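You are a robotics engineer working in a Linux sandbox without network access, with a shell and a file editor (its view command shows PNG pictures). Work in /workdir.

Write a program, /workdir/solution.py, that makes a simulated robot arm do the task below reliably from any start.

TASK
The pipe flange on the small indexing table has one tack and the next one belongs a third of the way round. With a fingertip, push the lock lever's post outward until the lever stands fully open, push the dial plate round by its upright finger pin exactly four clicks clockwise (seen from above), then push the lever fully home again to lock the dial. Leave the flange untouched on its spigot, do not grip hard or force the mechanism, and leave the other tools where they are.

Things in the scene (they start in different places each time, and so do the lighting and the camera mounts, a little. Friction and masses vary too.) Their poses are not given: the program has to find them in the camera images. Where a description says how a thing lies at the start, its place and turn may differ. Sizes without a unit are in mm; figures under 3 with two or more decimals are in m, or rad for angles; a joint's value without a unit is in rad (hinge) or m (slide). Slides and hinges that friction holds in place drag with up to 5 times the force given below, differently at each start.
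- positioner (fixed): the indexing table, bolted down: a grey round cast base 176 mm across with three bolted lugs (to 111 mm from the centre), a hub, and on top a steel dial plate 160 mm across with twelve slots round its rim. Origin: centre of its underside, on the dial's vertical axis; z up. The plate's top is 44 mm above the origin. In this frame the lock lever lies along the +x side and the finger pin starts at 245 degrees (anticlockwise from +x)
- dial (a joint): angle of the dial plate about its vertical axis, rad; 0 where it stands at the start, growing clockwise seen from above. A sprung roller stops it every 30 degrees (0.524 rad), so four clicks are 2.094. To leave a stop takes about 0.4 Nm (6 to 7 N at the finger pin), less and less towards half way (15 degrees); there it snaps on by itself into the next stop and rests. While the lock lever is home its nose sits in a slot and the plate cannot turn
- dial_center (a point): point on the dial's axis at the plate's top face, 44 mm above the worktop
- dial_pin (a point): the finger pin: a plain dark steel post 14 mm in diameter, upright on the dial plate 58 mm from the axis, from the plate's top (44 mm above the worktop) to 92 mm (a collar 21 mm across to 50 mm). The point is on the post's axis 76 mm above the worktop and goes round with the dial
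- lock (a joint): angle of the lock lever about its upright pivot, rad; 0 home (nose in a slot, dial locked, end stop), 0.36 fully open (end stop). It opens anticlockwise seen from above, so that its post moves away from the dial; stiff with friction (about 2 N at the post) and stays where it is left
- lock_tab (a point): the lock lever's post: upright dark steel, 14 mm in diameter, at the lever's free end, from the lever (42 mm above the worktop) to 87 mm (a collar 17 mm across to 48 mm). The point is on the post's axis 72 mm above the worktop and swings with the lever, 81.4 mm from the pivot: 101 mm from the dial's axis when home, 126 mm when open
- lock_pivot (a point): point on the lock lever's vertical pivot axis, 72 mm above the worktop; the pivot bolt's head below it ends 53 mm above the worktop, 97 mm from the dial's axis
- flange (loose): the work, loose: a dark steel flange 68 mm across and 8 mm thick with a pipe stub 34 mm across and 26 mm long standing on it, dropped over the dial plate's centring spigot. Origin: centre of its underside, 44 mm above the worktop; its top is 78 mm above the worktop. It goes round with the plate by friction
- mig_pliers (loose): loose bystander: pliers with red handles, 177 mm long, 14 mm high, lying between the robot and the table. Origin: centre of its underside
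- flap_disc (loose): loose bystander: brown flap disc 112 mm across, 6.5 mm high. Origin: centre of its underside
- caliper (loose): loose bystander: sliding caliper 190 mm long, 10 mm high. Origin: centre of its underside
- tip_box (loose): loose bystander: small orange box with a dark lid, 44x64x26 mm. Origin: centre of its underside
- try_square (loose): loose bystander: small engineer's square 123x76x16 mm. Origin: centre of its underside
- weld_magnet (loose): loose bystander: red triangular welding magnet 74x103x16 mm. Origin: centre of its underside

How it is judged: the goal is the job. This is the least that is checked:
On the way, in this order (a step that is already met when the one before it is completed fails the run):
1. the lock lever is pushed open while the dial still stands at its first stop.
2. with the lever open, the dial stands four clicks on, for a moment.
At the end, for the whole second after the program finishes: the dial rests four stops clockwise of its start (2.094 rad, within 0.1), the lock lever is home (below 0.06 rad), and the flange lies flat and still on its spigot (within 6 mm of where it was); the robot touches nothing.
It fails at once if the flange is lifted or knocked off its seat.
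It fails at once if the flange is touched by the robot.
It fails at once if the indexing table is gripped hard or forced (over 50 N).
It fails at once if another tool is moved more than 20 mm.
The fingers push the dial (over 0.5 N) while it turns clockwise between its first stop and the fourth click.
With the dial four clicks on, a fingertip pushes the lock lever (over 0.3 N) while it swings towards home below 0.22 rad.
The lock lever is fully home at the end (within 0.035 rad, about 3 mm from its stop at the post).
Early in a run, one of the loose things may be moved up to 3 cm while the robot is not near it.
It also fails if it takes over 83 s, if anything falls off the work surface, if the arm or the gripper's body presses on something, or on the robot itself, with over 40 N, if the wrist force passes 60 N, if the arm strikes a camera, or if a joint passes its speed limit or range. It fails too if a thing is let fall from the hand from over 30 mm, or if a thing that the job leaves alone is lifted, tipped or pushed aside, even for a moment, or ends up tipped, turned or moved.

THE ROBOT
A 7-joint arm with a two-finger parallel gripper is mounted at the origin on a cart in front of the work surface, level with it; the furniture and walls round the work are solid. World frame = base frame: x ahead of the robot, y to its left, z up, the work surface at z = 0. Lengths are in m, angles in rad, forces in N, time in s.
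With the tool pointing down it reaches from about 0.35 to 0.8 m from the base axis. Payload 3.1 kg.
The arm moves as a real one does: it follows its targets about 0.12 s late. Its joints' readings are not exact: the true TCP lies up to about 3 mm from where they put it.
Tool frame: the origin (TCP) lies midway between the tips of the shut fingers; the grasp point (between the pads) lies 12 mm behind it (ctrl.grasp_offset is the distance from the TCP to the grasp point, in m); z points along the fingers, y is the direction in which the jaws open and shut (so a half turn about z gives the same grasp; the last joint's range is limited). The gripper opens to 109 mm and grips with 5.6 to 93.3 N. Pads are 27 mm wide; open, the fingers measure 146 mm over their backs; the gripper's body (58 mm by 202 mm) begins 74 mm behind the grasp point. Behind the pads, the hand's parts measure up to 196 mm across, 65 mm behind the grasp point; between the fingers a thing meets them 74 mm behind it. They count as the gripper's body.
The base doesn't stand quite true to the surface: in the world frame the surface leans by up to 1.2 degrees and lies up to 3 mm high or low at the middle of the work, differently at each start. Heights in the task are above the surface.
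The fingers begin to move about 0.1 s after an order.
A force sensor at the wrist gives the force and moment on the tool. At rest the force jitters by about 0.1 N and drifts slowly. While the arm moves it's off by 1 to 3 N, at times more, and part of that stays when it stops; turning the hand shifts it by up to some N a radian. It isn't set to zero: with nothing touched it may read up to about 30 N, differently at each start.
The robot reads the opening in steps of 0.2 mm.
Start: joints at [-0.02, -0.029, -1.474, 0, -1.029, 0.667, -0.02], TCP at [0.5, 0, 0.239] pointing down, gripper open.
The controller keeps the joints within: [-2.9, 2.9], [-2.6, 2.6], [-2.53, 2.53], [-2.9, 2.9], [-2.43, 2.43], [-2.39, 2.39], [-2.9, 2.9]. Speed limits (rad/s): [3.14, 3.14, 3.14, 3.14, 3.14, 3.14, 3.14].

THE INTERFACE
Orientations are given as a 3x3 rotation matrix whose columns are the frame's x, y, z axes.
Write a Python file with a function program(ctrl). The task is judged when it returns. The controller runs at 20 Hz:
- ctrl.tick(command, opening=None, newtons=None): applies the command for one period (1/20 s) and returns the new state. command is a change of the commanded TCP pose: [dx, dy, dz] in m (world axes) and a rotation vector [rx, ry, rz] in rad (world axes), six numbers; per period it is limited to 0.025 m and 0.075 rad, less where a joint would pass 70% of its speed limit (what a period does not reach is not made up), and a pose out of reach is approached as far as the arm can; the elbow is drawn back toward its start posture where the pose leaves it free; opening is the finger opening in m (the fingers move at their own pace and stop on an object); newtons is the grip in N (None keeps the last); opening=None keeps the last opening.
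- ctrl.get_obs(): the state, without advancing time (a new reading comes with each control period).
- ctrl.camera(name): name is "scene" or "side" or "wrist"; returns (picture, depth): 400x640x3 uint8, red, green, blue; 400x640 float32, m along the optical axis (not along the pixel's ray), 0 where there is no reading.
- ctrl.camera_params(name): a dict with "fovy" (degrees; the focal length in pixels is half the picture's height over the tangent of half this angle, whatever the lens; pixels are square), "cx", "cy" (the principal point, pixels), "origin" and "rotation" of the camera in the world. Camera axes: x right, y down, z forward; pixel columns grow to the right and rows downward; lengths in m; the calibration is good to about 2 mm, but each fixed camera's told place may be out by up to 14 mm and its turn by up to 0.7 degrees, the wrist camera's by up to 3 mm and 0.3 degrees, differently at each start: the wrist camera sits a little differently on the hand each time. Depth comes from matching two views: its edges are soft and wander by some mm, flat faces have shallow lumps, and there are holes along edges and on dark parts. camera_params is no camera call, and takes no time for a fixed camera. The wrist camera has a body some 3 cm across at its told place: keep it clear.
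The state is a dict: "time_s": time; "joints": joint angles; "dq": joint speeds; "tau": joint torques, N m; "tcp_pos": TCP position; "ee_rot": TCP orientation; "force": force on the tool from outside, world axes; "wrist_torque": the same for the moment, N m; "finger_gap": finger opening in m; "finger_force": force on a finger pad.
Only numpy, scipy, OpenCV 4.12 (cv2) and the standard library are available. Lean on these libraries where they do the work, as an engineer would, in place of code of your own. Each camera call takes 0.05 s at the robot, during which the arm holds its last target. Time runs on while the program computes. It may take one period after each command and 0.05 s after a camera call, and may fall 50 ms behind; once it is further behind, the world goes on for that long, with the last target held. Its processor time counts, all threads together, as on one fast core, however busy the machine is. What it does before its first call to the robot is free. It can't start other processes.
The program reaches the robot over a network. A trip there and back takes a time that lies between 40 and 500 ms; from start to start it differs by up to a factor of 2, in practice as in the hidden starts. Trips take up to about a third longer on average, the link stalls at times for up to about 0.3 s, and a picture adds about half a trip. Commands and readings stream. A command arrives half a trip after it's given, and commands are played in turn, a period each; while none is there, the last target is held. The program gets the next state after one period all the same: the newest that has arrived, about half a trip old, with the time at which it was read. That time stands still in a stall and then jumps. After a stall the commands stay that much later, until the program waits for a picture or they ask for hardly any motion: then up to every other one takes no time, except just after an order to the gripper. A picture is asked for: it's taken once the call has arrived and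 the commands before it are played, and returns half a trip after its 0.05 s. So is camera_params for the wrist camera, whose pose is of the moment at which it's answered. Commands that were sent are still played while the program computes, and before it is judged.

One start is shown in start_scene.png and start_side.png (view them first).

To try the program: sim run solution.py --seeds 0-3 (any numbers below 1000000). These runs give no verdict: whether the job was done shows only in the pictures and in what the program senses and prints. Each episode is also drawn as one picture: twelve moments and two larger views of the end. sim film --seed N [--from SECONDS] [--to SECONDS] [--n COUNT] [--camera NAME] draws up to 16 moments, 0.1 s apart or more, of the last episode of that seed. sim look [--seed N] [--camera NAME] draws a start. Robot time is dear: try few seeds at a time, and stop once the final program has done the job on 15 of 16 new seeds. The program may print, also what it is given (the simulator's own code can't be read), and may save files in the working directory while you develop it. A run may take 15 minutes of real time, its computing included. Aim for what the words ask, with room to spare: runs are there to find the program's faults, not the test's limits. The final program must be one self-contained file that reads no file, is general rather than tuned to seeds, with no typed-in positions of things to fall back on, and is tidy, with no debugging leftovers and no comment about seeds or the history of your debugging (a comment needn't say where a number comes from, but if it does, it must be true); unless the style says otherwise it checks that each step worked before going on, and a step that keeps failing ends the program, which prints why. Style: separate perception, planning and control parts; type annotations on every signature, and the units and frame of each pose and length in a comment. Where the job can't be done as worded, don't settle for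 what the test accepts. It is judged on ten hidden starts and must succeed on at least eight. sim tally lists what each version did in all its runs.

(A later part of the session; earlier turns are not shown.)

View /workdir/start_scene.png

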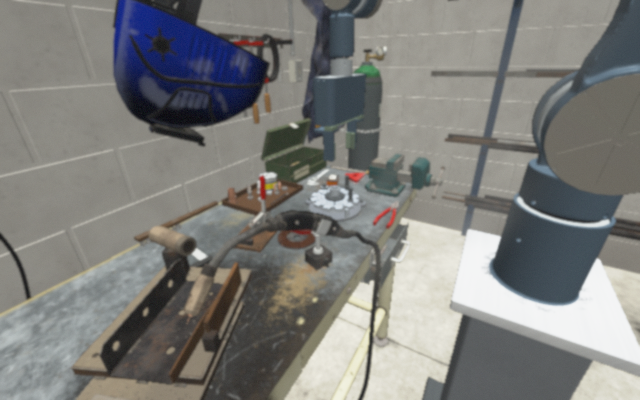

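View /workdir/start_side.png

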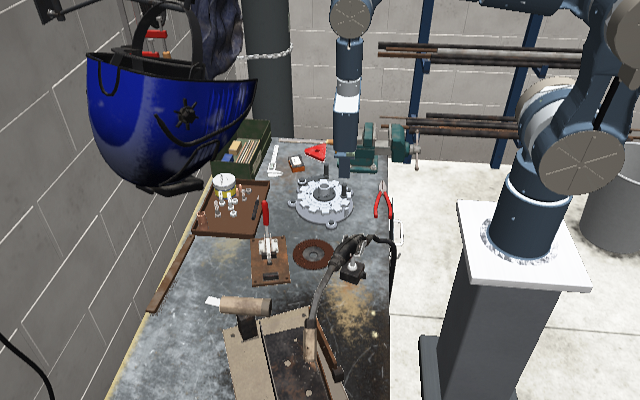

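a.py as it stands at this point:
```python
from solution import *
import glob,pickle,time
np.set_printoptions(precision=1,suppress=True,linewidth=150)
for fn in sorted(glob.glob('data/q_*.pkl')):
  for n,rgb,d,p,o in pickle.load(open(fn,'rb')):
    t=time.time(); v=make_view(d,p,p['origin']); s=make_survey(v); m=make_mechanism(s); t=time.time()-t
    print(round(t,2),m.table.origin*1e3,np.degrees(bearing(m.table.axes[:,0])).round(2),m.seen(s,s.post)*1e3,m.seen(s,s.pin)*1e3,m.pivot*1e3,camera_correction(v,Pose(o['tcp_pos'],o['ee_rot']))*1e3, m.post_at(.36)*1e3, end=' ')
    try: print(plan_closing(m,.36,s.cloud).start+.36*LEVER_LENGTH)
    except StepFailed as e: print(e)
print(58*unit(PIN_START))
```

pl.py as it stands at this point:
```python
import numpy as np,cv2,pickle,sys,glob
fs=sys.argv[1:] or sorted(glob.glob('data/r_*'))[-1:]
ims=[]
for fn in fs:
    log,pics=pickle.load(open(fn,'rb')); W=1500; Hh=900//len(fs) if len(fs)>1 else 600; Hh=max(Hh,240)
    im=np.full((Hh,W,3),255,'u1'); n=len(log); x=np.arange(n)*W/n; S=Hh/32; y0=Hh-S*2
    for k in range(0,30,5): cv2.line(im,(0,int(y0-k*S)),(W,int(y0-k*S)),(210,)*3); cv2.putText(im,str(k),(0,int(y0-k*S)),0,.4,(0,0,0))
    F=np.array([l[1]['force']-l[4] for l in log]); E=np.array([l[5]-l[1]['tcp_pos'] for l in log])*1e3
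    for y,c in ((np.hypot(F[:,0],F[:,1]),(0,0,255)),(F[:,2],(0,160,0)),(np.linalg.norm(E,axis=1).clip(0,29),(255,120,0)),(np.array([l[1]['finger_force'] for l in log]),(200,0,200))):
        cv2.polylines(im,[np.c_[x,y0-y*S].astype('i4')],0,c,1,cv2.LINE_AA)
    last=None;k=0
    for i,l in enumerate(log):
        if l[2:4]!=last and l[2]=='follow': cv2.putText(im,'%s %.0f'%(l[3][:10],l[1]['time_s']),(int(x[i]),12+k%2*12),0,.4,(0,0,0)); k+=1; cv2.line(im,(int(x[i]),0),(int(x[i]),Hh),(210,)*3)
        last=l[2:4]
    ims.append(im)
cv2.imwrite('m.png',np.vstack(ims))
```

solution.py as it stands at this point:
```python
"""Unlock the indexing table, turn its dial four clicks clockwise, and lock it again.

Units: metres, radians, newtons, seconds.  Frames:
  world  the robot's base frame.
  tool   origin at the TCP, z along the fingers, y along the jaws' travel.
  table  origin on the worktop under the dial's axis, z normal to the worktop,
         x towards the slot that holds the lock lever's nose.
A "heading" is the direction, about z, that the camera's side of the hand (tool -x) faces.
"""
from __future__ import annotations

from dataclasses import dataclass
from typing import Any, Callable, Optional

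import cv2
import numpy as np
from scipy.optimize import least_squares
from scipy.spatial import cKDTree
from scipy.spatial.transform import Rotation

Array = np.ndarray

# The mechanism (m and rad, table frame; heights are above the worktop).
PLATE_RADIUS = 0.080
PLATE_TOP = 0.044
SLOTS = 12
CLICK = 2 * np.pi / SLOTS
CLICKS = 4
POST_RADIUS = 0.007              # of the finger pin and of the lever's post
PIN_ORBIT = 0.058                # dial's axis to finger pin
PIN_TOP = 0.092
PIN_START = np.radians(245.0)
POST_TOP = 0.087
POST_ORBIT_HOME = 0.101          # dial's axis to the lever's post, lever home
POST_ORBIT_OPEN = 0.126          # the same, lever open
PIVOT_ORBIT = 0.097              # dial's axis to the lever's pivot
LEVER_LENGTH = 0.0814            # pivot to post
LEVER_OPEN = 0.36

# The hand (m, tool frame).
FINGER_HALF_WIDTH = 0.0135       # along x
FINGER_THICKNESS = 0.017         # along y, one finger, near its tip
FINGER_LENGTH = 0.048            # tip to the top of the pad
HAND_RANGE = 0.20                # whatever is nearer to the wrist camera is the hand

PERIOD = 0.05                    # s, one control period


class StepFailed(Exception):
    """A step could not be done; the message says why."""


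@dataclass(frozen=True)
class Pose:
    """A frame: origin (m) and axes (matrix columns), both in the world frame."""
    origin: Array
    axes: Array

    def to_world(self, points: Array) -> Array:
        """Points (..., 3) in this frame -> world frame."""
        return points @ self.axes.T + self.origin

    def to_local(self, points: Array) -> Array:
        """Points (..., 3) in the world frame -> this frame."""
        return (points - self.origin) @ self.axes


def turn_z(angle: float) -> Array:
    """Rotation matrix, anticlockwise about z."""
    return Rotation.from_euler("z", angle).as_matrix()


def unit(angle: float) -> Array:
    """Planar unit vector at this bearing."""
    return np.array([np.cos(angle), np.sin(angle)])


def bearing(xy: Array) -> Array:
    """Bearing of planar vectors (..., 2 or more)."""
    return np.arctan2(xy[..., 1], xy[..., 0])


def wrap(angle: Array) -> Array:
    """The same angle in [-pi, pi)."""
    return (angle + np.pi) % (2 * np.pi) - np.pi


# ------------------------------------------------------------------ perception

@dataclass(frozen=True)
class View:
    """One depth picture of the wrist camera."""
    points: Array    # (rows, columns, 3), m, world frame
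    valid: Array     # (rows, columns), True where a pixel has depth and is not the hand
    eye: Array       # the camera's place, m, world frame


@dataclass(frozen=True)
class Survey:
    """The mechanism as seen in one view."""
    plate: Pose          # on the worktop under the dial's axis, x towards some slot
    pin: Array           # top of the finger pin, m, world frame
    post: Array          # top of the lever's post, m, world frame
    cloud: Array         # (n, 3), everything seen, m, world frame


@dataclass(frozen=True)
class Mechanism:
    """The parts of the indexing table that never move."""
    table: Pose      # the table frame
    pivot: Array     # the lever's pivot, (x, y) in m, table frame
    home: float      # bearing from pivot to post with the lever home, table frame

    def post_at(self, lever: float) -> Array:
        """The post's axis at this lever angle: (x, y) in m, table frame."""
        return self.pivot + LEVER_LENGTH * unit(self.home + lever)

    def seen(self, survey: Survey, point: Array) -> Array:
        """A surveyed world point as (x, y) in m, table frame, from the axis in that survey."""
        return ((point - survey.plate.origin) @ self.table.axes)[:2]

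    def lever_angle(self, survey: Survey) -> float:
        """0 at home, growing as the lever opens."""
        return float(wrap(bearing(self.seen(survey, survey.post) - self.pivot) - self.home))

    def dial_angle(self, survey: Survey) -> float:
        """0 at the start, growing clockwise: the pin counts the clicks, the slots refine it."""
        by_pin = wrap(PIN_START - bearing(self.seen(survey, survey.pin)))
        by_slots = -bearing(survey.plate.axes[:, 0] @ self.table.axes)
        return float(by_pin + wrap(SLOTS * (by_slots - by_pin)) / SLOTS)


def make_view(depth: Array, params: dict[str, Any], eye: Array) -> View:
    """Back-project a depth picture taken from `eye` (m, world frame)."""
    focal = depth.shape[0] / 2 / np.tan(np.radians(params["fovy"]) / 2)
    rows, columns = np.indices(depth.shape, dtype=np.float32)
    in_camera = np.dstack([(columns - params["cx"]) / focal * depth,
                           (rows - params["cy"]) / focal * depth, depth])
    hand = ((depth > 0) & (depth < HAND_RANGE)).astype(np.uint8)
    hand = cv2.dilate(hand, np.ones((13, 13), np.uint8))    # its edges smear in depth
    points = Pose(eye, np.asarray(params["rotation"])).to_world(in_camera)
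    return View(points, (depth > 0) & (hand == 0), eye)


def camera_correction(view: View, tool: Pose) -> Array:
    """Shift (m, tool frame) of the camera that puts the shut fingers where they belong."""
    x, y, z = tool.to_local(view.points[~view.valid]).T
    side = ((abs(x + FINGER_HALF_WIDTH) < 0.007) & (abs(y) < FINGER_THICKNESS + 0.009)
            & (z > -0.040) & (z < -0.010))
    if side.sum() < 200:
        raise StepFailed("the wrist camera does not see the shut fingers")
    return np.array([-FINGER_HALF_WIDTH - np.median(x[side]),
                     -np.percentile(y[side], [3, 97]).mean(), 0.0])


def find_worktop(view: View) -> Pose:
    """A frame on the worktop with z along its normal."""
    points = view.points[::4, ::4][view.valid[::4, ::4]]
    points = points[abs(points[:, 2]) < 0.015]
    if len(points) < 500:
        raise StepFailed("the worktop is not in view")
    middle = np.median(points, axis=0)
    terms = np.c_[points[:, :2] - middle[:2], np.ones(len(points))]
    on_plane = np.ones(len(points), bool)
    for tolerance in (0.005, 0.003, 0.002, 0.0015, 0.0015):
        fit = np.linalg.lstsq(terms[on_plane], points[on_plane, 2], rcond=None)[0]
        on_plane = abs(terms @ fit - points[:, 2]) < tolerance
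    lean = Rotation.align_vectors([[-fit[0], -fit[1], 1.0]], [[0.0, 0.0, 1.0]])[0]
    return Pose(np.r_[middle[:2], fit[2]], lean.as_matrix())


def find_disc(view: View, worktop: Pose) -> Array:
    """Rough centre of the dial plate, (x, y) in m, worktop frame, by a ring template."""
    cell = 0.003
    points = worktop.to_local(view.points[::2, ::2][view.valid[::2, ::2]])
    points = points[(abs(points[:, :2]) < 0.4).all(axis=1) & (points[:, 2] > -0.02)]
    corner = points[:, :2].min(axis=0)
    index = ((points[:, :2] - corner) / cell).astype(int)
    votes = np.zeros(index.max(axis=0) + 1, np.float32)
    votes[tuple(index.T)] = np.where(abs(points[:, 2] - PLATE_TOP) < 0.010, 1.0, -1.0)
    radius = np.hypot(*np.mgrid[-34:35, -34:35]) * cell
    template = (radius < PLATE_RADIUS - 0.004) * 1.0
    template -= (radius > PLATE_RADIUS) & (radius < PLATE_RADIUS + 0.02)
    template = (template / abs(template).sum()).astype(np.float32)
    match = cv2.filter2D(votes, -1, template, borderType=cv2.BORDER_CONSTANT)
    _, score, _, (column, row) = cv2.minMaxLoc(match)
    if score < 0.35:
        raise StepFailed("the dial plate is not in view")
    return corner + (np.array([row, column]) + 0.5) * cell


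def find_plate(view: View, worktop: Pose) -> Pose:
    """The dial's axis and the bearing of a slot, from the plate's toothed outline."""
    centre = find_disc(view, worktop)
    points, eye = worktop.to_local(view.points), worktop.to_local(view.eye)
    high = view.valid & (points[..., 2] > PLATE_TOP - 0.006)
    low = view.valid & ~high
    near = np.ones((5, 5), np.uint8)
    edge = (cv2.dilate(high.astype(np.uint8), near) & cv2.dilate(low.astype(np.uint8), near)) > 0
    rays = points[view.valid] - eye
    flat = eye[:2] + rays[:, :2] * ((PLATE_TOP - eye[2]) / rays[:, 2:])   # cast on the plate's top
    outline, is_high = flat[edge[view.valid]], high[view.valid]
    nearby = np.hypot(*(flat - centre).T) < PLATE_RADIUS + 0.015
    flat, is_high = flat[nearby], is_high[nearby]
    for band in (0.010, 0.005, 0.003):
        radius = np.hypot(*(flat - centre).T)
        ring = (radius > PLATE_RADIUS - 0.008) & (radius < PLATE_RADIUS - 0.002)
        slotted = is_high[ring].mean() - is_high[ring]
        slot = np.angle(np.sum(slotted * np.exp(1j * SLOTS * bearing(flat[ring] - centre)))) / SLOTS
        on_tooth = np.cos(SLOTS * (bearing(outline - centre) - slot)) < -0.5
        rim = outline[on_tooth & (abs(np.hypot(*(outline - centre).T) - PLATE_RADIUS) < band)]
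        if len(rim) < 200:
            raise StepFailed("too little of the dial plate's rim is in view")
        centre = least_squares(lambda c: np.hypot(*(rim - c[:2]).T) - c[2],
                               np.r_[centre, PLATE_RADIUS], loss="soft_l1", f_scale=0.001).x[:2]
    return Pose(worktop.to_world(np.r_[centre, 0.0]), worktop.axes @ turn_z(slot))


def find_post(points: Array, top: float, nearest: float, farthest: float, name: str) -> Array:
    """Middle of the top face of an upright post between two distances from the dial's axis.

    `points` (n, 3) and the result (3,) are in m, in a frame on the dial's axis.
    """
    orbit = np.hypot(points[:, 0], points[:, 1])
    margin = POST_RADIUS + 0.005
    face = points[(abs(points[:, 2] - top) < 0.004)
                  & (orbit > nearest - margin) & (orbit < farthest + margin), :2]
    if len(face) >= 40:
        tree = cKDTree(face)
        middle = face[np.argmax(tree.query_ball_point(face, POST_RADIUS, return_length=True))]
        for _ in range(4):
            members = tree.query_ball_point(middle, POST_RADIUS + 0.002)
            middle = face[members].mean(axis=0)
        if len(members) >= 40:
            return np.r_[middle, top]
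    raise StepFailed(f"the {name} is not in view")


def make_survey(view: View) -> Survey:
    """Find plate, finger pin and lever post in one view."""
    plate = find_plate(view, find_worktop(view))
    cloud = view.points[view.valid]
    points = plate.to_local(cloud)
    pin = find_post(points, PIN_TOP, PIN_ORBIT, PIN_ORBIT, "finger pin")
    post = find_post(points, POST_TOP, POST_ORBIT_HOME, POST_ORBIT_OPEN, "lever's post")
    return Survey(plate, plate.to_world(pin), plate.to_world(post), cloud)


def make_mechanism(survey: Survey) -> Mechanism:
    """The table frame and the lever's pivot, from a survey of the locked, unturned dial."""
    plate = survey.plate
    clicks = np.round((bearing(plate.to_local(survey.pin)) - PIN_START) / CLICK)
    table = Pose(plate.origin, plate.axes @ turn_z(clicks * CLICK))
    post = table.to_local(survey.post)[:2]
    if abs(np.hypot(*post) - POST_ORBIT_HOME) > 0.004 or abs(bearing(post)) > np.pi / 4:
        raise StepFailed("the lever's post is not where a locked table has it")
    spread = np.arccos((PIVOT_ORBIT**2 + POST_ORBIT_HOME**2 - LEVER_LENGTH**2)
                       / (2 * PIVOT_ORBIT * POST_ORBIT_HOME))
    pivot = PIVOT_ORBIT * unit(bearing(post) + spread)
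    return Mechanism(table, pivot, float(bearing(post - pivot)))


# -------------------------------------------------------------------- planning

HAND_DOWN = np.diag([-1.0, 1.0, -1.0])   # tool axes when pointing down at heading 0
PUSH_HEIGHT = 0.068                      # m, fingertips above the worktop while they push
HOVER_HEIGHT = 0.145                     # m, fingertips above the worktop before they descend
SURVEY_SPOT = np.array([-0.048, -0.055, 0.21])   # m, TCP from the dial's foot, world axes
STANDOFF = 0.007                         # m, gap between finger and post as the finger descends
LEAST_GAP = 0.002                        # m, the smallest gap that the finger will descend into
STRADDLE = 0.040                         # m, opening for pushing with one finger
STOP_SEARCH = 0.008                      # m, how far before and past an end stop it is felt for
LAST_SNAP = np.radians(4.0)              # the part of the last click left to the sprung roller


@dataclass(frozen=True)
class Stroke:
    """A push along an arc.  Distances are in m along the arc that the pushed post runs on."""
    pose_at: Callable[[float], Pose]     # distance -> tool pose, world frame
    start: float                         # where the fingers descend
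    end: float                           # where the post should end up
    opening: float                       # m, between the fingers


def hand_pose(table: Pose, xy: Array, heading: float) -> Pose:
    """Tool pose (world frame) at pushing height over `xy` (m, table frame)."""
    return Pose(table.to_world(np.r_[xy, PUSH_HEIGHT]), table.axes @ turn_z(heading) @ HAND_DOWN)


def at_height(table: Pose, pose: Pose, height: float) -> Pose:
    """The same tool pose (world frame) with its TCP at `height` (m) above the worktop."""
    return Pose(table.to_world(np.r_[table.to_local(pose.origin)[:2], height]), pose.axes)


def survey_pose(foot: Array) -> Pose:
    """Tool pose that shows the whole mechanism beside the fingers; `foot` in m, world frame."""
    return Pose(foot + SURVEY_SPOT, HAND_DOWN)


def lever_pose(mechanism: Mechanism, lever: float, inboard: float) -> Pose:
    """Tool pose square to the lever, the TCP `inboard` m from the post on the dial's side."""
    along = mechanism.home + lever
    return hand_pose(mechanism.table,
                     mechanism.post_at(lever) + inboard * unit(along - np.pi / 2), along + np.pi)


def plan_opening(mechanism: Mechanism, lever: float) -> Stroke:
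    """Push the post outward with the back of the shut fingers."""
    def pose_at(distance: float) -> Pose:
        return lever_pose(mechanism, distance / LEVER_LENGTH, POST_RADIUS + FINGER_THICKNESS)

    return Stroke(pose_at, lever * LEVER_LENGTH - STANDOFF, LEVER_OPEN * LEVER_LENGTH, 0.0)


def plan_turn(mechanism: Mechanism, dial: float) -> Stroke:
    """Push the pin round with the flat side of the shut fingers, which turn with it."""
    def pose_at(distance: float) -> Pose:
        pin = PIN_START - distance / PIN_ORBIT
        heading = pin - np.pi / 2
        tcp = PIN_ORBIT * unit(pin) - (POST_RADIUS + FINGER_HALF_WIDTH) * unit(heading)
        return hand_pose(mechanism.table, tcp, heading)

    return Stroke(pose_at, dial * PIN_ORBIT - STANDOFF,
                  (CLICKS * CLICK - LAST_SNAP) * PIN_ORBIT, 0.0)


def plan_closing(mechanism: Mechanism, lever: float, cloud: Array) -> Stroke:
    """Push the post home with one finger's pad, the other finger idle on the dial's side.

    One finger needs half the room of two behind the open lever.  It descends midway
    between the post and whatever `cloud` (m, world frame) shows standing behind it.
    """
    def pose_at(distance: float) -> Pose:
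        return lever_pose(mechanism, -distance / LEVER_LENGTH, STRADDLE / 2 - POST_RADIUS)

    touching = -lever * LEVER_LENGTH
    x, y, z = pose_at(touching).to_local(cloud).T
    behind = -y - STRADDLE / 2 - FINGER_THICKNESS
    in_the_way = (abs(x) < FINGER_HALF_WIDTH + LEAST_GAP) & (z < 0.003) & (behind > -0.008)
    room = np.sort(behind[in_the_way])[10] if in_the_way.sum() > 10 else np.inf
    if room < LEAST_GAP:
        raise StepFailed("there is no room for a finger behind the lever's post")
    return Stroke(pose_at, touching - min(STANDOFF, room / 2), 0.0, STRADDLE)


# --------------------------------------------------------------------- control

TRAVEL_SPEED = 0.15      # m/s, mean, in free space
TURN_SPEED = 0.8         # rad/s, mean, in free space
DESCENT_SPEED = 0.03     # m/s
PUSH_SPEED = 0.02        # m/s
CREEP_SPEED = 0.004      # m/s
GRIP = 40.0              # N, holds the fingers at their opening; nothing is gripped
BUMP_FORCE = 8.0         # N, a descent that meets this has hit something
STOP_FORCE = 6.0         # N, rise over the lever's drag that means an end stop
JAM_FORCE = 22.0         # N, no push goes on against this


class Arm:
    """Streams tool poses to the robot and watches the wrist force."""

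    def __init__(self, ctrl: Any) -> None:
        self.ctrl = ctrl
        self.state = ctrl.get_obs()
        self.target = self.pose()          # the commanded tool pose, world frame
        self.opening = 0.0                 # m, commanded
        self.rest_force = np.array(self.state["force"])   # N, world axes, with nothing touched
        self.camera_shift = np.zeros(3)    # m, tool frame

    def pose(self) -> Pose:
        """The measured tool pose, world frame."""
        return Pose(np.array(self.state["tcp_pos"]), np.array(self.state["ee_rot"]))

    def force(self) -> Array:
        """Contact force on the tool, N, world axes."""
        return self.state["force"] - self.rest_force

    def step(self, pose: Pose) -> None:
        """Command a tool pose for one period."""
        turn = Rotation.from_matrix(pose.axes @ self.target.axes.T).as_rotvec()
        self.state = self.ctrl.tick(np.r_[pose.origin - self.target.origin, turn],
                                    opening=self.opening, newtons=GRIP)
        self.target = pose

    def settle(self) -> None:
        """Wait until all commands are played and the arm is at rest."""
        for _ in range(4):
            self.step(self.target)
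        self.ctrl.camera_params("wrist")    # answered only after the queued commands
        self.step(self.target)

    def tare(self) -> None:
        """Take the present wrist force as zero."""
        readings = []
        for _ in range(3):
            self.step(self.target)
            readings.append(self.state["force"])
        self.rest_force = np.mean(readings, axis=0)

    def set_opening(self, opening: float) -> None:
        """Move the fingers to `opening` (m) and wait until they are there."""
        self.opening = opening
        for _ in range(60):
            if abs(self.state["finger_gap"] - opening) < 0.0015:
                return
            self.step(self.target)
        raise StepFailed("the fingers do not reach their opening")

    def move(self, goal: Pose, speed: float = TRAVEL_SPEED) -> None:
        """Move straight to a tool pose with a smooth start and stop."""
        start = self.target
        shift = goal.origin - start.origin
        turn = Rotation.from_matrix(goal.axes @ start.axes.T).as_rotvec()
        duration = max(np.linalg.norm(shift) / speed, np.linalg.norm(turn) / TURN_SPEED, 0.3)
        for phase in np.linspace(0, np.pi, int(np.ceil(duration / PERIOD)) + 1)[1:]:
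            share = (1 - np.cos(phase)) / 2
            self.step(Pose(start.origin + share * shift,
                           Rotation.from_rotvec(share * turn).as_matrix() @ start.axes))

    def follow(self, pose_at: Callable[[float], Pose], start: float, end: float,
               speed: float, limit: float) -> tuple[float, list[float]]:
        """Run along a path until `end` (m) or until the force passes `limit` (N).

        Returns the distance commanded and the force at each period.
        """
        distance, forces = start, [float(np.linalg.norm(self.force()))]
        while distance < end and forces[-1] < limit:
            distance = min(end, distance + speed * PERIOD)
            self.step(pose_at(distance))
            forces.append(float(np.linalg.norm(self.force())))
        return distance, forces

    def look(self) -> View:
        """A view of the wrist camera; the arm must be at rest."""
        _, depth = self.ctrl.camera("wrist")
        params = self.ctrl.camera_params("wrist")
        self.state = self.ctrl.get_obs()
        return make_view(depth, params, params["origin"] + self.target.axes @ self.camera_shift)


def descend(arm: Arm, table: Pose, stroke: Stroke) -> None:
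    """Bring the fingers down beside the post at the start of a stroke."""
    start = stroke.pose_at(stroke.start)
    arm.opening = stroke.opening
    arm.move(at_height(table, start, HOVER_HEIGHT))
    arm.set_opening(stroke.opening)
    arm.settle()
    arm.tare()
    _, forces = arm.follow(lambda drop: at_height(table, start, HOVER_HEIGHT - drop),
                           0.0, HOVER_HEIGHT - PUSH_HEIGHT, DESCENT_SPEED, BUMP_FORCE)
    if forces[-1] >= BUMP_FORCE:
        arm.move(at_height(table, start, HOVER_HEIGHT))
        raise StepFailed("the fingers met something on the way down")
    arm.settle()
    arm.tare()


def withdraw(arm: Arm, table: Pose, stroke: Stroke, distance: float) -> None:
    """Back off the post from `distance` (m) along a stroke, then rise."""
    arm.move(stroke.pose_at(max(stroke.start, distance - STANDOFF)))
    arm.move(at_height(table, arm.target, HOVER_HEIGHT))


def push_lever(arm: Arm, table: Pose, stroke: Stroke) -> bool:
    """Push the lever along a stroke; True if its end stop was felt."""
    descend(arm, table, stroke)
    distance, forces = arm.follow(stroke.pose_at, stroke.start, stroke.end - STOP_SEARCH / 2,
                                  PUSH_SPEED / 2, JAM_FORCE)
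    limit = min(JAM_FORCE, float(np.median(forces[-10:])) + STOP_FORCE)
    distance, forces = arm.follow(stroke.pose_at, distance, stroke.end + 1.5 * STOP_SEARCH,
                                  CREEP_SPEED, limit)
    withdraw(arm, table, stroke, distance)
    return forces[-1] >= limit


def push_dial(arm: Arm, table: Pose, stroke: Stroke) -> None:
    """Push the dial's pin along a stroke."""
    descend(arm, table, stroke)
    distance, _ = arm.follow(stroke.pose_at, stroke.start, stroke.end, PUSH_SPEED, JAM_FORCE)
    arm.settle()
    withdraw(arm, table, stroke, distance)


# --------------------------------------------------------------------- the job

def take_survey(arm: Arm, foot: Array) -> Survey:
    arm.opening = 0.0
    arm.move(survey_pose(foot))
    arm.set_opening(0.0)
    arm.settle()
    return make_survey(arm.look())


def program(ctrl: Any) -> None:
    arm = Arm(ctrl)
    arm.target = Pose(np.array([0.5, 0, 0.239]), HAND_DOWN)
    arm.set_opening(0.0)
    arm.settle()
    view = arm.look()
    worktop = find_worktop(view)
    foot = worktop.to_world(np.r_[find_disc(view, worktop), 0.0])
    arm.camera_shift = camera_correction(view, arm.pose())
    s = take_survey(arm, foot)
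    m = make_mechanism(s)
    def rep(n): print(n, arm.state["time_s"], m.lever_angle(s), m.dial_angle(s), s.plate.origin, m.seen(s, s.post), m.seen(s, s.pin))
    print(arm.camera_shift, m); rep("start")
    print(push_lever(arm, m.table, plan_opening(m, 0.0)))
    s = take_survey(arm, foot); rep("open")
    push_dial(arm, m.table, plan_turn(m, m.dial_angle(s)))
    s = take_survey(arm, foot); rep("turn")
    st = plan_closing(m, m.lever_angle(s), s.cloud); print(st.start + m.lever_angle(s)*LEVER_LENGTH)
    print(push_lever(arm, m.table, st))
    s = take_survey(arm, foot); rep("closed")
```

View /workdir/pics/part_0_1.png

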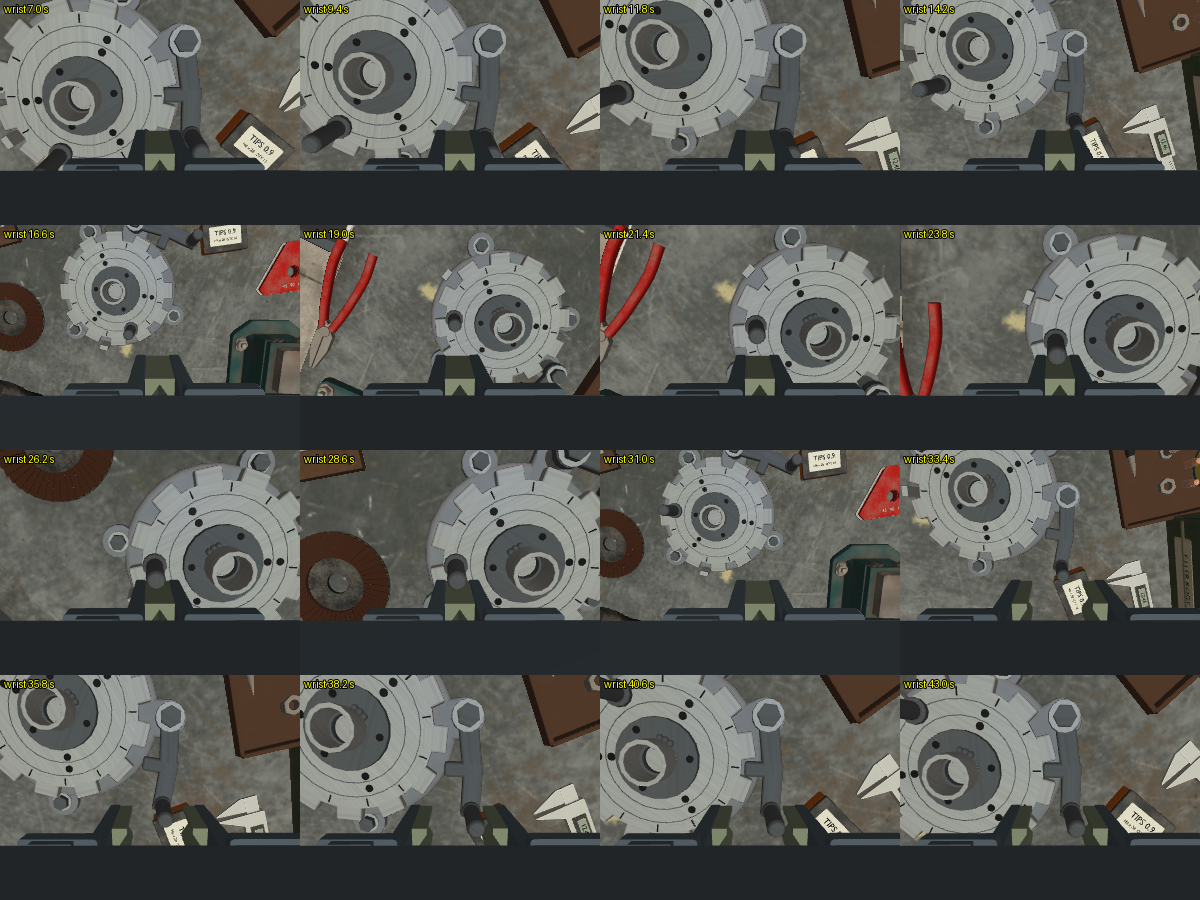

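```bash
cd /workdir; python3 - <<'E'
s=open('solution.py').read()
def rep(a,b):
    global s
    assert s.count(a)==1,a
    s=s.replace(a,b)
rep("from typing import Any, Callable, Optional","from typing import Any, Callable, TypeVar")
rep("Array = np.ndarray\n","Array = np.ndarray\nResult = TypeVar(\"Result\")\n")
rep("LEVER_OPEN = 0.36\n","LEVER_OPEN = 0.36\nLEVER_DRAG = 10.0                # N at the post, at most\n")
rep("FINGER_LENGTH = 0.048            # tip to the top of the pad\n","FINGER_ROOT = 0.0185             # along y, one finger, at its thickest\n")
rep("PERIOD = 0.05                    # s, one control period\n\n\n","\n")
rep('''        centre = least_squares(lambda c: np.hypot(*(rim - c[:2]).T) - c[2],
                               np.r_[centre, PLATE_RADIUS], loss="soft_l1", f_scale=0.001).x[:2]
''','''        centre = least_squares(off_circle, np.r_[centre, PLATE_RADIUS], args=(rim,),
                               loss="soft_l1", f_scale=0.001).x[:2]
''')
rep('''def find_plate(''','''def off_circle(circle: Array, points: Array) -> Array:
    """How far (m) planar points lie outside the circle (x, y, radius) given in their frame."""
    return np.hypot(*(points - circle[:2]).T) - circle[2]


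def find_plate(''')
rep('''    """The dial's axis and the bearing of a slot, from the plate's toothed outline."""''','''    """A frame on the worktop under the dial's axis, x towards some slot, from the outline."""''')
rep('''    """A frame on the worktop with z along its normal."""''','''    """A frame anywhere on the worktop, with z along its normal."""''')
a=s.index("def make_survey"); b=s.index("    spread = np.arccos")
s=s[:a]+'''def find_foot(view: View) -> Array:
    """Roughly where the dial's axis meets the worktop, m, world frame."""
    worktop = find_worktop(view)
    return worktop.to_world(np.r_[find_disc(view, worktop), 0.0])


def table_frame(plate: Pose, pin: Array) -> Pose:
    """The table frame, from the plate and the pin (m, world frame) of the unturned dial."""
    clicks = np.round((bearing(plate.to_local(pin)) - PIN_START) / CLICK)
    return Pose(plate.origin, plate.axes @ turn_z(clicks * CLICK))


def find_table(view: View) -> Pose:
    """The table frame, from a view of the unturned dial that need not show the lever."""
    plate = find_plate(view, find_worktop(view))
    points = plate.to_local(view.points[view.valid])
    pin = find_post(points, PIN_TOP, PIN_ORBIT, PIN_ORBIT, "finger pin")
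    return table_frame(plate, plate.to_world(pin))


def make_survey(view: View) -> Survey:
    """Find plate, finger pin and lever post in one view."""
    plate = find_plate(view, find_worktop(view))
    cloud = view.points[view.valid]
    points = plate.to_local(cloud)
    pin = find_post(points, PIN_TOP, PIN_ORBIT, PIN_ORBIT, "finger pin")
    post = find_post(points, POST_TOP, POST_ORBIT_HOME, POST_ORBIT_OPEN, "lever's post")
    return Survey(plate, plate.to_world(pin), plate.to_world(post), cloud)


def make_mechanism(survey: Survey) -> Mechanism:
    """The table frame and the lever's pivot, from a survey of the locked, unturned dial."""
    table = table_frame(survey.plate, survey.pin)
    post = table.to_local(survey.post)[:2]
    if abs(np.hypot(*post) - POST_ORBIT_HOME) > 0.008 or abs(bearing(post)) > np.pi / 4:
        raise StepFailed("the lever's post is not where a locked table has it")
'''+s[b:]
s=s[:s.index("# -------------------------------------------------------------------- planning")]+'''# -------------------------------------------------------------------- planning

HAND_DOWN = np.diag([-1.0, 1.0, -1.0])          # tool axes when pointing down at heading 0
SURVEY_SPOT = np.array([0.055, -0.048, 0.210])  # m, TCP for a survey, table frame
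PUSH_HEIGHT = 0.068          # m, fingertips above the worktop while they push
HOVER_HEIGHT = 0.145         # m, fingertips above the worktop before they descend
STANDOFF = 0.007             # m, gap between finger and post as the finger descends
LEAST_ROOM = 0.002           # m, the least spare room that a finger is lowered into
STRADDLE = 0.040             # m, opening for pushing with one finger
LAST_SNAP = np.radians(4.0)  # the part of the last click that is left to the sprung roller


@dataclass(frozen=True)
class Stroke:
    """A push along an arc.  Distances are in m along the arc that the pushed post runs on."""
    pose_at: Callable[[float], Pose]     # distance -> tool pose, world frame
    start: float                         # where the fingers descend
    end: float                           # where the post should end up
    opening: float                       # m, between the fingers


def hand_pose(table: Pose, xy: Array, height: float, heading: float) -> Pose:
    """Tool pose (world frame), pointing down, from `xy` and `height` (m, table frame)."""
    return Pose(table.to_world(np.r_[xy, height]), table.axes @ turn_z(heading) @ HAND_DOWN)


def at_height(table: Pose, pose: Pose, height: float) -> Pose:
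    """The same tool pose (world frame) with its TCP at `height` (m) above the worktop."""
    return Pose(table.to_world(np.r_[table.to_local(pose.origin)[:2], height]), pose.axes)


def survey_pose(table: Pose) -> Pose:
    """Tool pose (world frame) from which the fingers hide no part of the mechanism."""
    return hand_pose(table, SURVEY_SPOT[:2], SURVEY_SPOT[2], np.pi / 2)


def overview_pose(foot: Array) -> Pose:
    """Tool pose at heading 0 that shows the whole dial standing at `foot` (m, world frame)."""
    return survey_pose(Pose(foot, turn_z(-np.pi / 2)))


def lever_pose(mechanism: Mechanism, lever: float, inboard: float) -> Pose:
    """Tool pose (world frame) square to the lever, the TCP `inboard` m from the post."""
    along = mechanism.home + lever
    tcp = mechanism.post_at(lever) + inboard * unit(along - np.pi / 2)
    return hand_pose(mechanism.table, tcp, PUSH_HEIGHT, along + np.pi)


def plan_opening(mechanism: Mechanism, survey: Survey) -> Stroke:
    """Push the post outward with the back of the shut fingers."""
    def pose_at(distance: float) -> Pose:
        return lever_pose(mechanism, distance / LEVER_LENGTH, POST_RADIUS + FINGER_THICKNESS)

    touching = mechanism.lever_angle(survey) * LEVER_LENGTH
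    return Stroke(pose_at, touching - STANDOFF, LEVER_OPEN * LEVER_LENGTH, 0.0)


def plan_turn(mechanism: Mechanism, survey: Survey) -> Stroke:
    """Push the pin round with the flat side of the shut fingers, which turn with it."""
    def pose_at(distance: float) -> Pose:
        pin = PIN_START - distance / PIN_ORBIT
        heading = pin - np.pi / 2
        tcp = PIN_ORBIT * unit(pin) - (POST_RADIUS + FINGER_HALF_WIDTH) * unit(heading)
        return hand_pose(mechanism.table, tcp, PUSH_HEIGHT, heading)

    touching = mechanism.dial_angle(survey) * PIN_ORBIT
    return Stroke(pose_at, touching - STANDOFF, (CLICKS * CLICK - LAST_SNAP) * PIN_ORBIT, 0.0)


def plan_closing(mechanism: Mechanism, survey: Survey) -> Stroke:
    """Push the post home with one finger's pad, the other finger idle on the dial's side.

    One finger needs half the room of two behind the open lever.  Where something stands
    close behind the post, the finger descends midway between the two.
    """
    def pose_at(distance: float) -> Pose:
        return lever_pose(mechanism, -distance / LEVER_LENGTH, STRADDLE / 2 - POST_RADIUS)

    touching = -mechanism.lever_angle(survey) * LEVER_LENGTH
    not_post = np.hypot(*(survey.cloud - survey.post)[:, :2].T) > POST_RADIUS + 0.013
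    x, y, z = pose_at(touching).to_local(survey.cloud[not_post]).T
    in_line = (abs(x) < FINGER_HALF_WIDTH + 0.002) & (y < -STRADDLE / 2) & (z < 0.003)
    gaps = np.sort(-y[in_line]) - STRADDLE / 2 - FINGER_ROOT
    room = gaps[10] if len(gaps) > 10 else np.inf     # a few stray points do not count
    if room < LEAST_ROOM:
        raise StepFailed("there is no room for a finger behind the lever's post")
    return Stroke(pose_at, touching - min(STANDOFF, room / 2), 0.0, STRADDLE)


# --------------------------------------------------------------------- control

START = Pose(np.array([0.5, 0.0, 0.239]), HAND_DOWN)   # the robot's commanded pose at the start
PERIOD = 0.05            # s, one control period
TRAVEL_SPEED = 0.15      # m/s, mean, in free space
TURN_SPEED = 0.8         # rad/s, mean, in free space
DESCENT_SPEED = 0.03     # m/s
DIAL_SPEED = 0.02        # m/s, at the pin
LEVER_SPEED = 0.01       # m/s, at the post
CREEP_SPEED = 0.004      # m/s, while feeling for an end stop
CREEP_BEFORE = 0.004     # m before an end stop's expected place that creeping begins
CREEP_BEYOND = 0.014     # m past it that the command may run, since the arm yields
BACK_OFF = 0.013         # m, retreat of the command that frees the post before the hand rises
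ARRIVAL = 0.005          # m, how far from its goal a free move may end
GRIP = 40.0              # N, holds the fingers at their opening; nothing is gripped
BUMP_FORCE = 8.0         # N, a descent that meets this has hit something
STOP_FORCE = 4.5         # N, rise over the lever's drag that means an end stop
JAM_FORCE = 28.0         # N, no push goes on against this


class Arm:
    """Streams tool poses to the robot and watches the wrist force."""

    def __init__(self, ctrl: Any) -> None:
        self.ctrl = ctrl
        self.state = ctrl.get_obs()
        self.target = START                # the commanded tool pose, world frame
        self.opening = 0.0                 # m, commanded
        self.rest_force = np.array(self.state["force"])   # N, world axes, with nothing touched
        self.camera_shift = np.zeros(3)    # m, tool frame, true minus told place of the camera

    def pose(self) -> Pose:
        """The measured tool pose, world frame."""
        return Pose(np.array(self.state["tcp_pos"]), np.array(self.state["ee_rot"]))

    def force(self) -> Array:
        """Contact force on the tool, N, world axes."""
        return self.state["force"] - self.rest_force

    def step(self, pose: Pose) -> None:
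        """Command a tool pose (world frame) for one period."""
        turn = Rotation.from_matrix(pose.axes @ self.target.axes.T).as_rotvec()
        self.state = self.ctrl.tick(np.r_[pose.origin - self.target.origin, turn],
                                    opening=self.opening, newtons=GRIP)
        self.target = pose

    def settle(self) -> None:
        """Wait until all commands are played and the arm is at rest."""
        for _ in range(4):
            self.step(self.target)
        self.ctrl.camera_params("wrist")    # answered only after the queued commands
        self.step(self.target)

    def tare(self) -> None:
        """Take the present wrist force as zero."""
        readings = []
        for _ in range(3):
            self.step(self.target)
            readings.append(self.state["force"])
        self.rest_force = np.mean(readings, axis=0)

    def await_fingers(self) -> None:
        """Wait until the fingers stand at the commanded opening."""
        for _ in range(60):
            if abs(self.state["finger_gap"] - self.opening) < 0.0015:
                return
            self.step(self.target)
        raise StepFailed("the fingers do not reach their opening")

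    def move(self, goal: Pose) -> None:
        """Move straight to a tool pose (world frame) with a smooth start and stop."""
        start = self.target
        shift = goal.origin - start.origin
        turn = Rotation.from_matrix(goal.axes @ start.axes.T).as_rotvec()
        duration = max(np.linalg.norm(shift) / TRAVEL_SPEED, np.linalg.norm(turn) / TURN_SPEED, 0.3)
        for phase in np.linspace(0, np.pi, int(np.ceil(duration / PERIOD)) + 1)[1:]:
            share = (1 - np.cos(phase)) / 2
            self.step(Pose(start.origin + share * shift,
                           Rotation.from_rotvec(share * turn).as_matrix() @ start.axes))

    def go(self, goal: Pose, opening: float) -> None:
        """Move through free space to a tool pose (world frame) and `opening` (m), and rest."""
        self.opening = opening
        self.move(goal)
        self.await_fingers()
        for _ in range(3):
            self.settle()
            if np.linalg.norm(self.pose().origin - goal.origin) < ARRIVAL:
                return
        raise StepFailed("the arm does not reach its goal")

    def follow(self, pose_at: Callable[[float], Pose], start: float, end: float,
               speed: float, limit: float) -> tuple[float, list[float]]:
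        """Run along a path (m -> tool pose) at `speed` (m/s) to `end`, or until it is resisted.

        It stops when the force against the motion reaches `limit` (N) or the whole force
        reaches JAM_FORCE.  Returns the distance commanded (m) and the force against the
        motion (N) at each period.
        """
        distance, resistance = start, [0.0]
        while (distance < end and resistance[-1] < limit
               and np.linalg.norm(self.force()) < JAM_FORCE):
            distance = min(end, distance + speed * PERIOD)
            self.step(pose_at(distance))
            ahead = pose_at(distance + 0.001).origin - self.target.origin
            resistance.append(float(-self.force() @ ahead / np.linalg.norm(ahead)))
        return distance, resistance

    def look(self) -> View:
        """A view of the wrist camera, the median of three pictures; the arm must be at rest."""
        depth = np.median([self.ctrl.camera("wrist")[1] for _ in range(3)], axis=0)
        params = self.ctrl.camera_params("wrist")
        self.state = self.ctrl.get_obs()
        return make_view(depth, params, params["origin"] + self.target.axes @ self.camera_shift)


def descend(arm: Arm, table: Pose, stroke: Stroke) -> bool:
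    """Lower the fingers beside the post; if they meet something, rise and return False."""
    start = stroke.pose_at(stroke.start)

    def pose_at(drop: float) -> Pose:
        return at_height(table, start, HOVER_HEIGHT - drop)

    arm.go(pose_at(0.0), stroke.opening)
    arm.tare()
    depth = HOVER_HEIGHT - PUSH_HEIGHT
    drop, _ = arm.follow(pose_at, 0.0, depth, DESCENT_SPEED, BUMP_FORCE)
    if drop == depth:
        arm.settle()
    if drop < depth or np.linalg.norm(arm.force()) > BUMP_FORCE:
        print("the fingers met something on the way down")
        arm.move(pose_at(0.0))
        return False
    arm.tare()
    return True


def withdraw(arm: Arm, table: Pose, stroke: Stroke, distance: float) -> None:
    """Back off the post from `distance` (m) along a stroke, then rise."""
    arm.move(stroke.pose_at(max(stroke.start, distance - BACK_OFF)))
    arm.settle()
    arm.move(at_height(table, arm.target, HOVER_HEIGHT))


def push_lever(arm: Arm, table: Pose, stroke: Stroke) -> bool:
    """Push the lever along a stroke; True if it was pushed until it felt stopped."""
    if not descend(arm, table, stroke):
        return False
    distance, resistance = arm.follow(stroke.pose_at, stroke.start, stroke.end - CREEP_BEFORE,
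                                      LEVER_SPEED, LEVER_DRAG + 2 * STOP_FORCE)
    has_swung = distance - stroke.start > 3 * STANDOFF
    drag = min(float(np.median(resistance[-10:])), LEVER_DRAG + 2.0) if has_swung else LEVER_DRAG
    distance, resistance = arm.follow(stroke.pose_at, distance, stroke.end + CREEP_BEYOND,
                                      CREEP_SPEED, drag + STOP_FORCE)
    withdraw(arm, table, stroke, distance)
    return resistance[-1] >= drag + STOP_FORCE


def push_dial(arm: Arm, table: Pose, stroke: Stroke) -> None:
    """Push the dial's pin along a stroke."""
    if descend(arm, table, stroke):
        distance, _ = arm.follow(stroke.pose_at, stroke.start, stroke.end, DIAL_SPEED, JAM_FORCE)
        if distance == stroke.end:
            arm.settle()
        withdraw(arm, table, stroke, distance)


# --------------------------------------------------------------------- the job

TRIES = 3
LEVER_TOLERANCE = 0.025      # rad, how far from its end stop the lever may be seen
DIAL_TOLERANCE = 0.06        # rad, how far from its stop the dial may be seen


def perceive(arm: Arm, interpret: Callable[[View], Result]) -> Result:
    """Interpret a fresh view, looking again if that fails."""
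    for _ in range(TRIES - 1):
        try:
            return interpret(arm.look())
        except StepFailed as failure:
            print(f"looking again: {failure}")
    return interpret(arm.look())


def take_survey(arm: Arm, table: Pose) -> Survey:
    """Survey the mechanism, always from the same pose so that the camera's biases cancel."""
    arm.go(survey_pose(table), 0.0)
    return perceive(arm, make_survey)


def locate(arm: Arm) -> tuple[Mechanism, Survey]:
    """Calibrate the wrist camera on the shut fingers, then find the indexing table."""
    def calibrate(view: View) -> tuple[Array, Array]:
        return camera_correction(view, arm.pose()), find_foot(view)

    arm.await_fingers()
    arm.settle()
    arm.camera_shift, foot = perceive(arm, calibrate)
    arm.go(overview_pose(foot), 0.0)
    survey = take_survey(arm, perceive(arm, find_table))
    return make_mechanism(survey), survey


def swing_lever(arm: Arm, mechanism: Mechanism, survey: Survey,
                plan: Callable[[Mechanism, Survey], Stroke], goal: float) -> Survey:
    """Push the lever until its end stop at `goal` (rad) is both felt and seen."""
    for _ in range(TRIES):
        felt = push_lever(arm, mechanism.table, plan(mechanism, survey))
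        survey = take_survey(arm, mechanism.table)
        lever = mechanism.lever_angle(survey)
        print(f"lever at {lever:.3f} rad, end stop {'felt' if felt else 'not felt'}")
        if felt and abs(lever - goal) < LEVER_TOLERANCE:
            return survey
    raise StepFailed(f"the lever does not reach its end stop at {goal:.2f} rad")


def turn_dial(arm: Arm, mechanism: Mechanism, survey: Survey) -> Survey:
    """Push the dial until it is seen resting four clicks on."""
    for _ in range(TRIES):
        push_dial(arm, mechanism.table, plan_turn(mechanism, survey))
        survey = take_survey(arm, mechanism.table)
        dial = mechanism.dial_angle(survey)
        print(f"dial at {dial:.3f} rad")
        if abs(dial - CLICKS * CLICK) < DIAL_TOLERANCE:
            return survey
        if dial > CLICKS * CLICK:
            raise StepFailed("the dial ran past its fourth stop")
    raise StepFailed("the dial does not reach its fourth stop")


def program(ctrl: Any) -> None:
    """Open the lock, turn the dial four clicks, and close the lock."""
    arm = Arm(ctrl)
    try:
        mechanism, survey = locate(arm)
        survey = swing_lever(arm, mechanism, survey, plan_opening, LEVER_OPEN)
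        survey = turn_dial(arm, mechanism, survey)
        survey = swing_lever(arm, mechanism, survey, plan_closing, 0.0)
        dial = mechanism.dial_angle(survey)
        if abs(dial - CLICKS * CLICK) > DIAL_TOLERANCE:
            raise StepFailed(f"the dial is locked at {dial:.3f} rad, not at its fourth stop")
    except StepFailed as failure:
        print(f"stopped: {failure}")
    else:
        print(f"done: the dial is locked at {dial:.3f} rad")
'''
open('solution.py','w').write(s)
E
cat solution.py wrap.txt | sed 's/^    if room < LEAST_ROOM:/    print("room",room, "table",mechanism.table.origin, np.degrees(bearing(mechanism.table.axes[:,0])))\n&/' > dev.py; sim run dev.py --seeds 0; sim run dev.py --seeds 2;  sim run dev.py --seeds 10; python3 pl.py $(ls -t data/r_* | head -3 | tac)
```

View /workdir/m.png

```text
seed 0: ran (46.08 s, 0.28 s of it while the program computed)
  peaks (forces smoothed over 0.04 s; joint_speed as a share of its limit): {'wrist_N': 16.47, 'joint_speed': 0.45}
  printed:
    lever at 0.354 rad, end stop felt
    dial at 2.095 rad
    room inf table [ 0.51595585 -0.12145682  0.00403449] -80.10592778314556
    lever at -0.007 rad, end stop felt
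    done: the dial is locked at 2.095 rad
    data/r_218601064.pkl
seed 0 drawn, picture: /workdir/pics/film_6_0.png
1 run
seed 2: ran (47.43 s, 0.31 s of it while the program computed)
  peaks (forces smoothed over 0.04 s; joint_speed as a share of its limit): {'wrist_N': 18.71, 'joint_speed': 0.43}
  printed:
    lever at 0.362 rad, end stop felt
    dial at 2.094 rad
    room 0.1271035396264846 table [ 0.57045912 -0.07585464 -0.0011306 ] -42.56922119743679
    lever at 0.000 rad, end stop felt
    done: the dial is locked at 2.093 rad
    data/r_218649947.pkl
seed 2 drawn, picture: /workdir/pics/film_7_2.png
1 run
seed 10: ran (45.65 s, 0.29 s of it while the program computed)
  peaks (forces smoothed over 0.04 s; joint_speed as a share of its limit): {'wrist_N': 17.34, 'joint_speed': 0.43}
  printed:
    lever at 0.365 rad, end stop felt
    dial at 2.095 rad
    room inf table [ 5.85899790e-01 -8.23936116e-02 -5.61760686e-04] -68.7388379750795
    lever at -0.001 rad, end stop felt
    done: the dial is locked at 2.095 rad
    data/r_218695993.pkl
seed 10 drawn, picture: /workdir/pics/film_8_10.png
1 run
```

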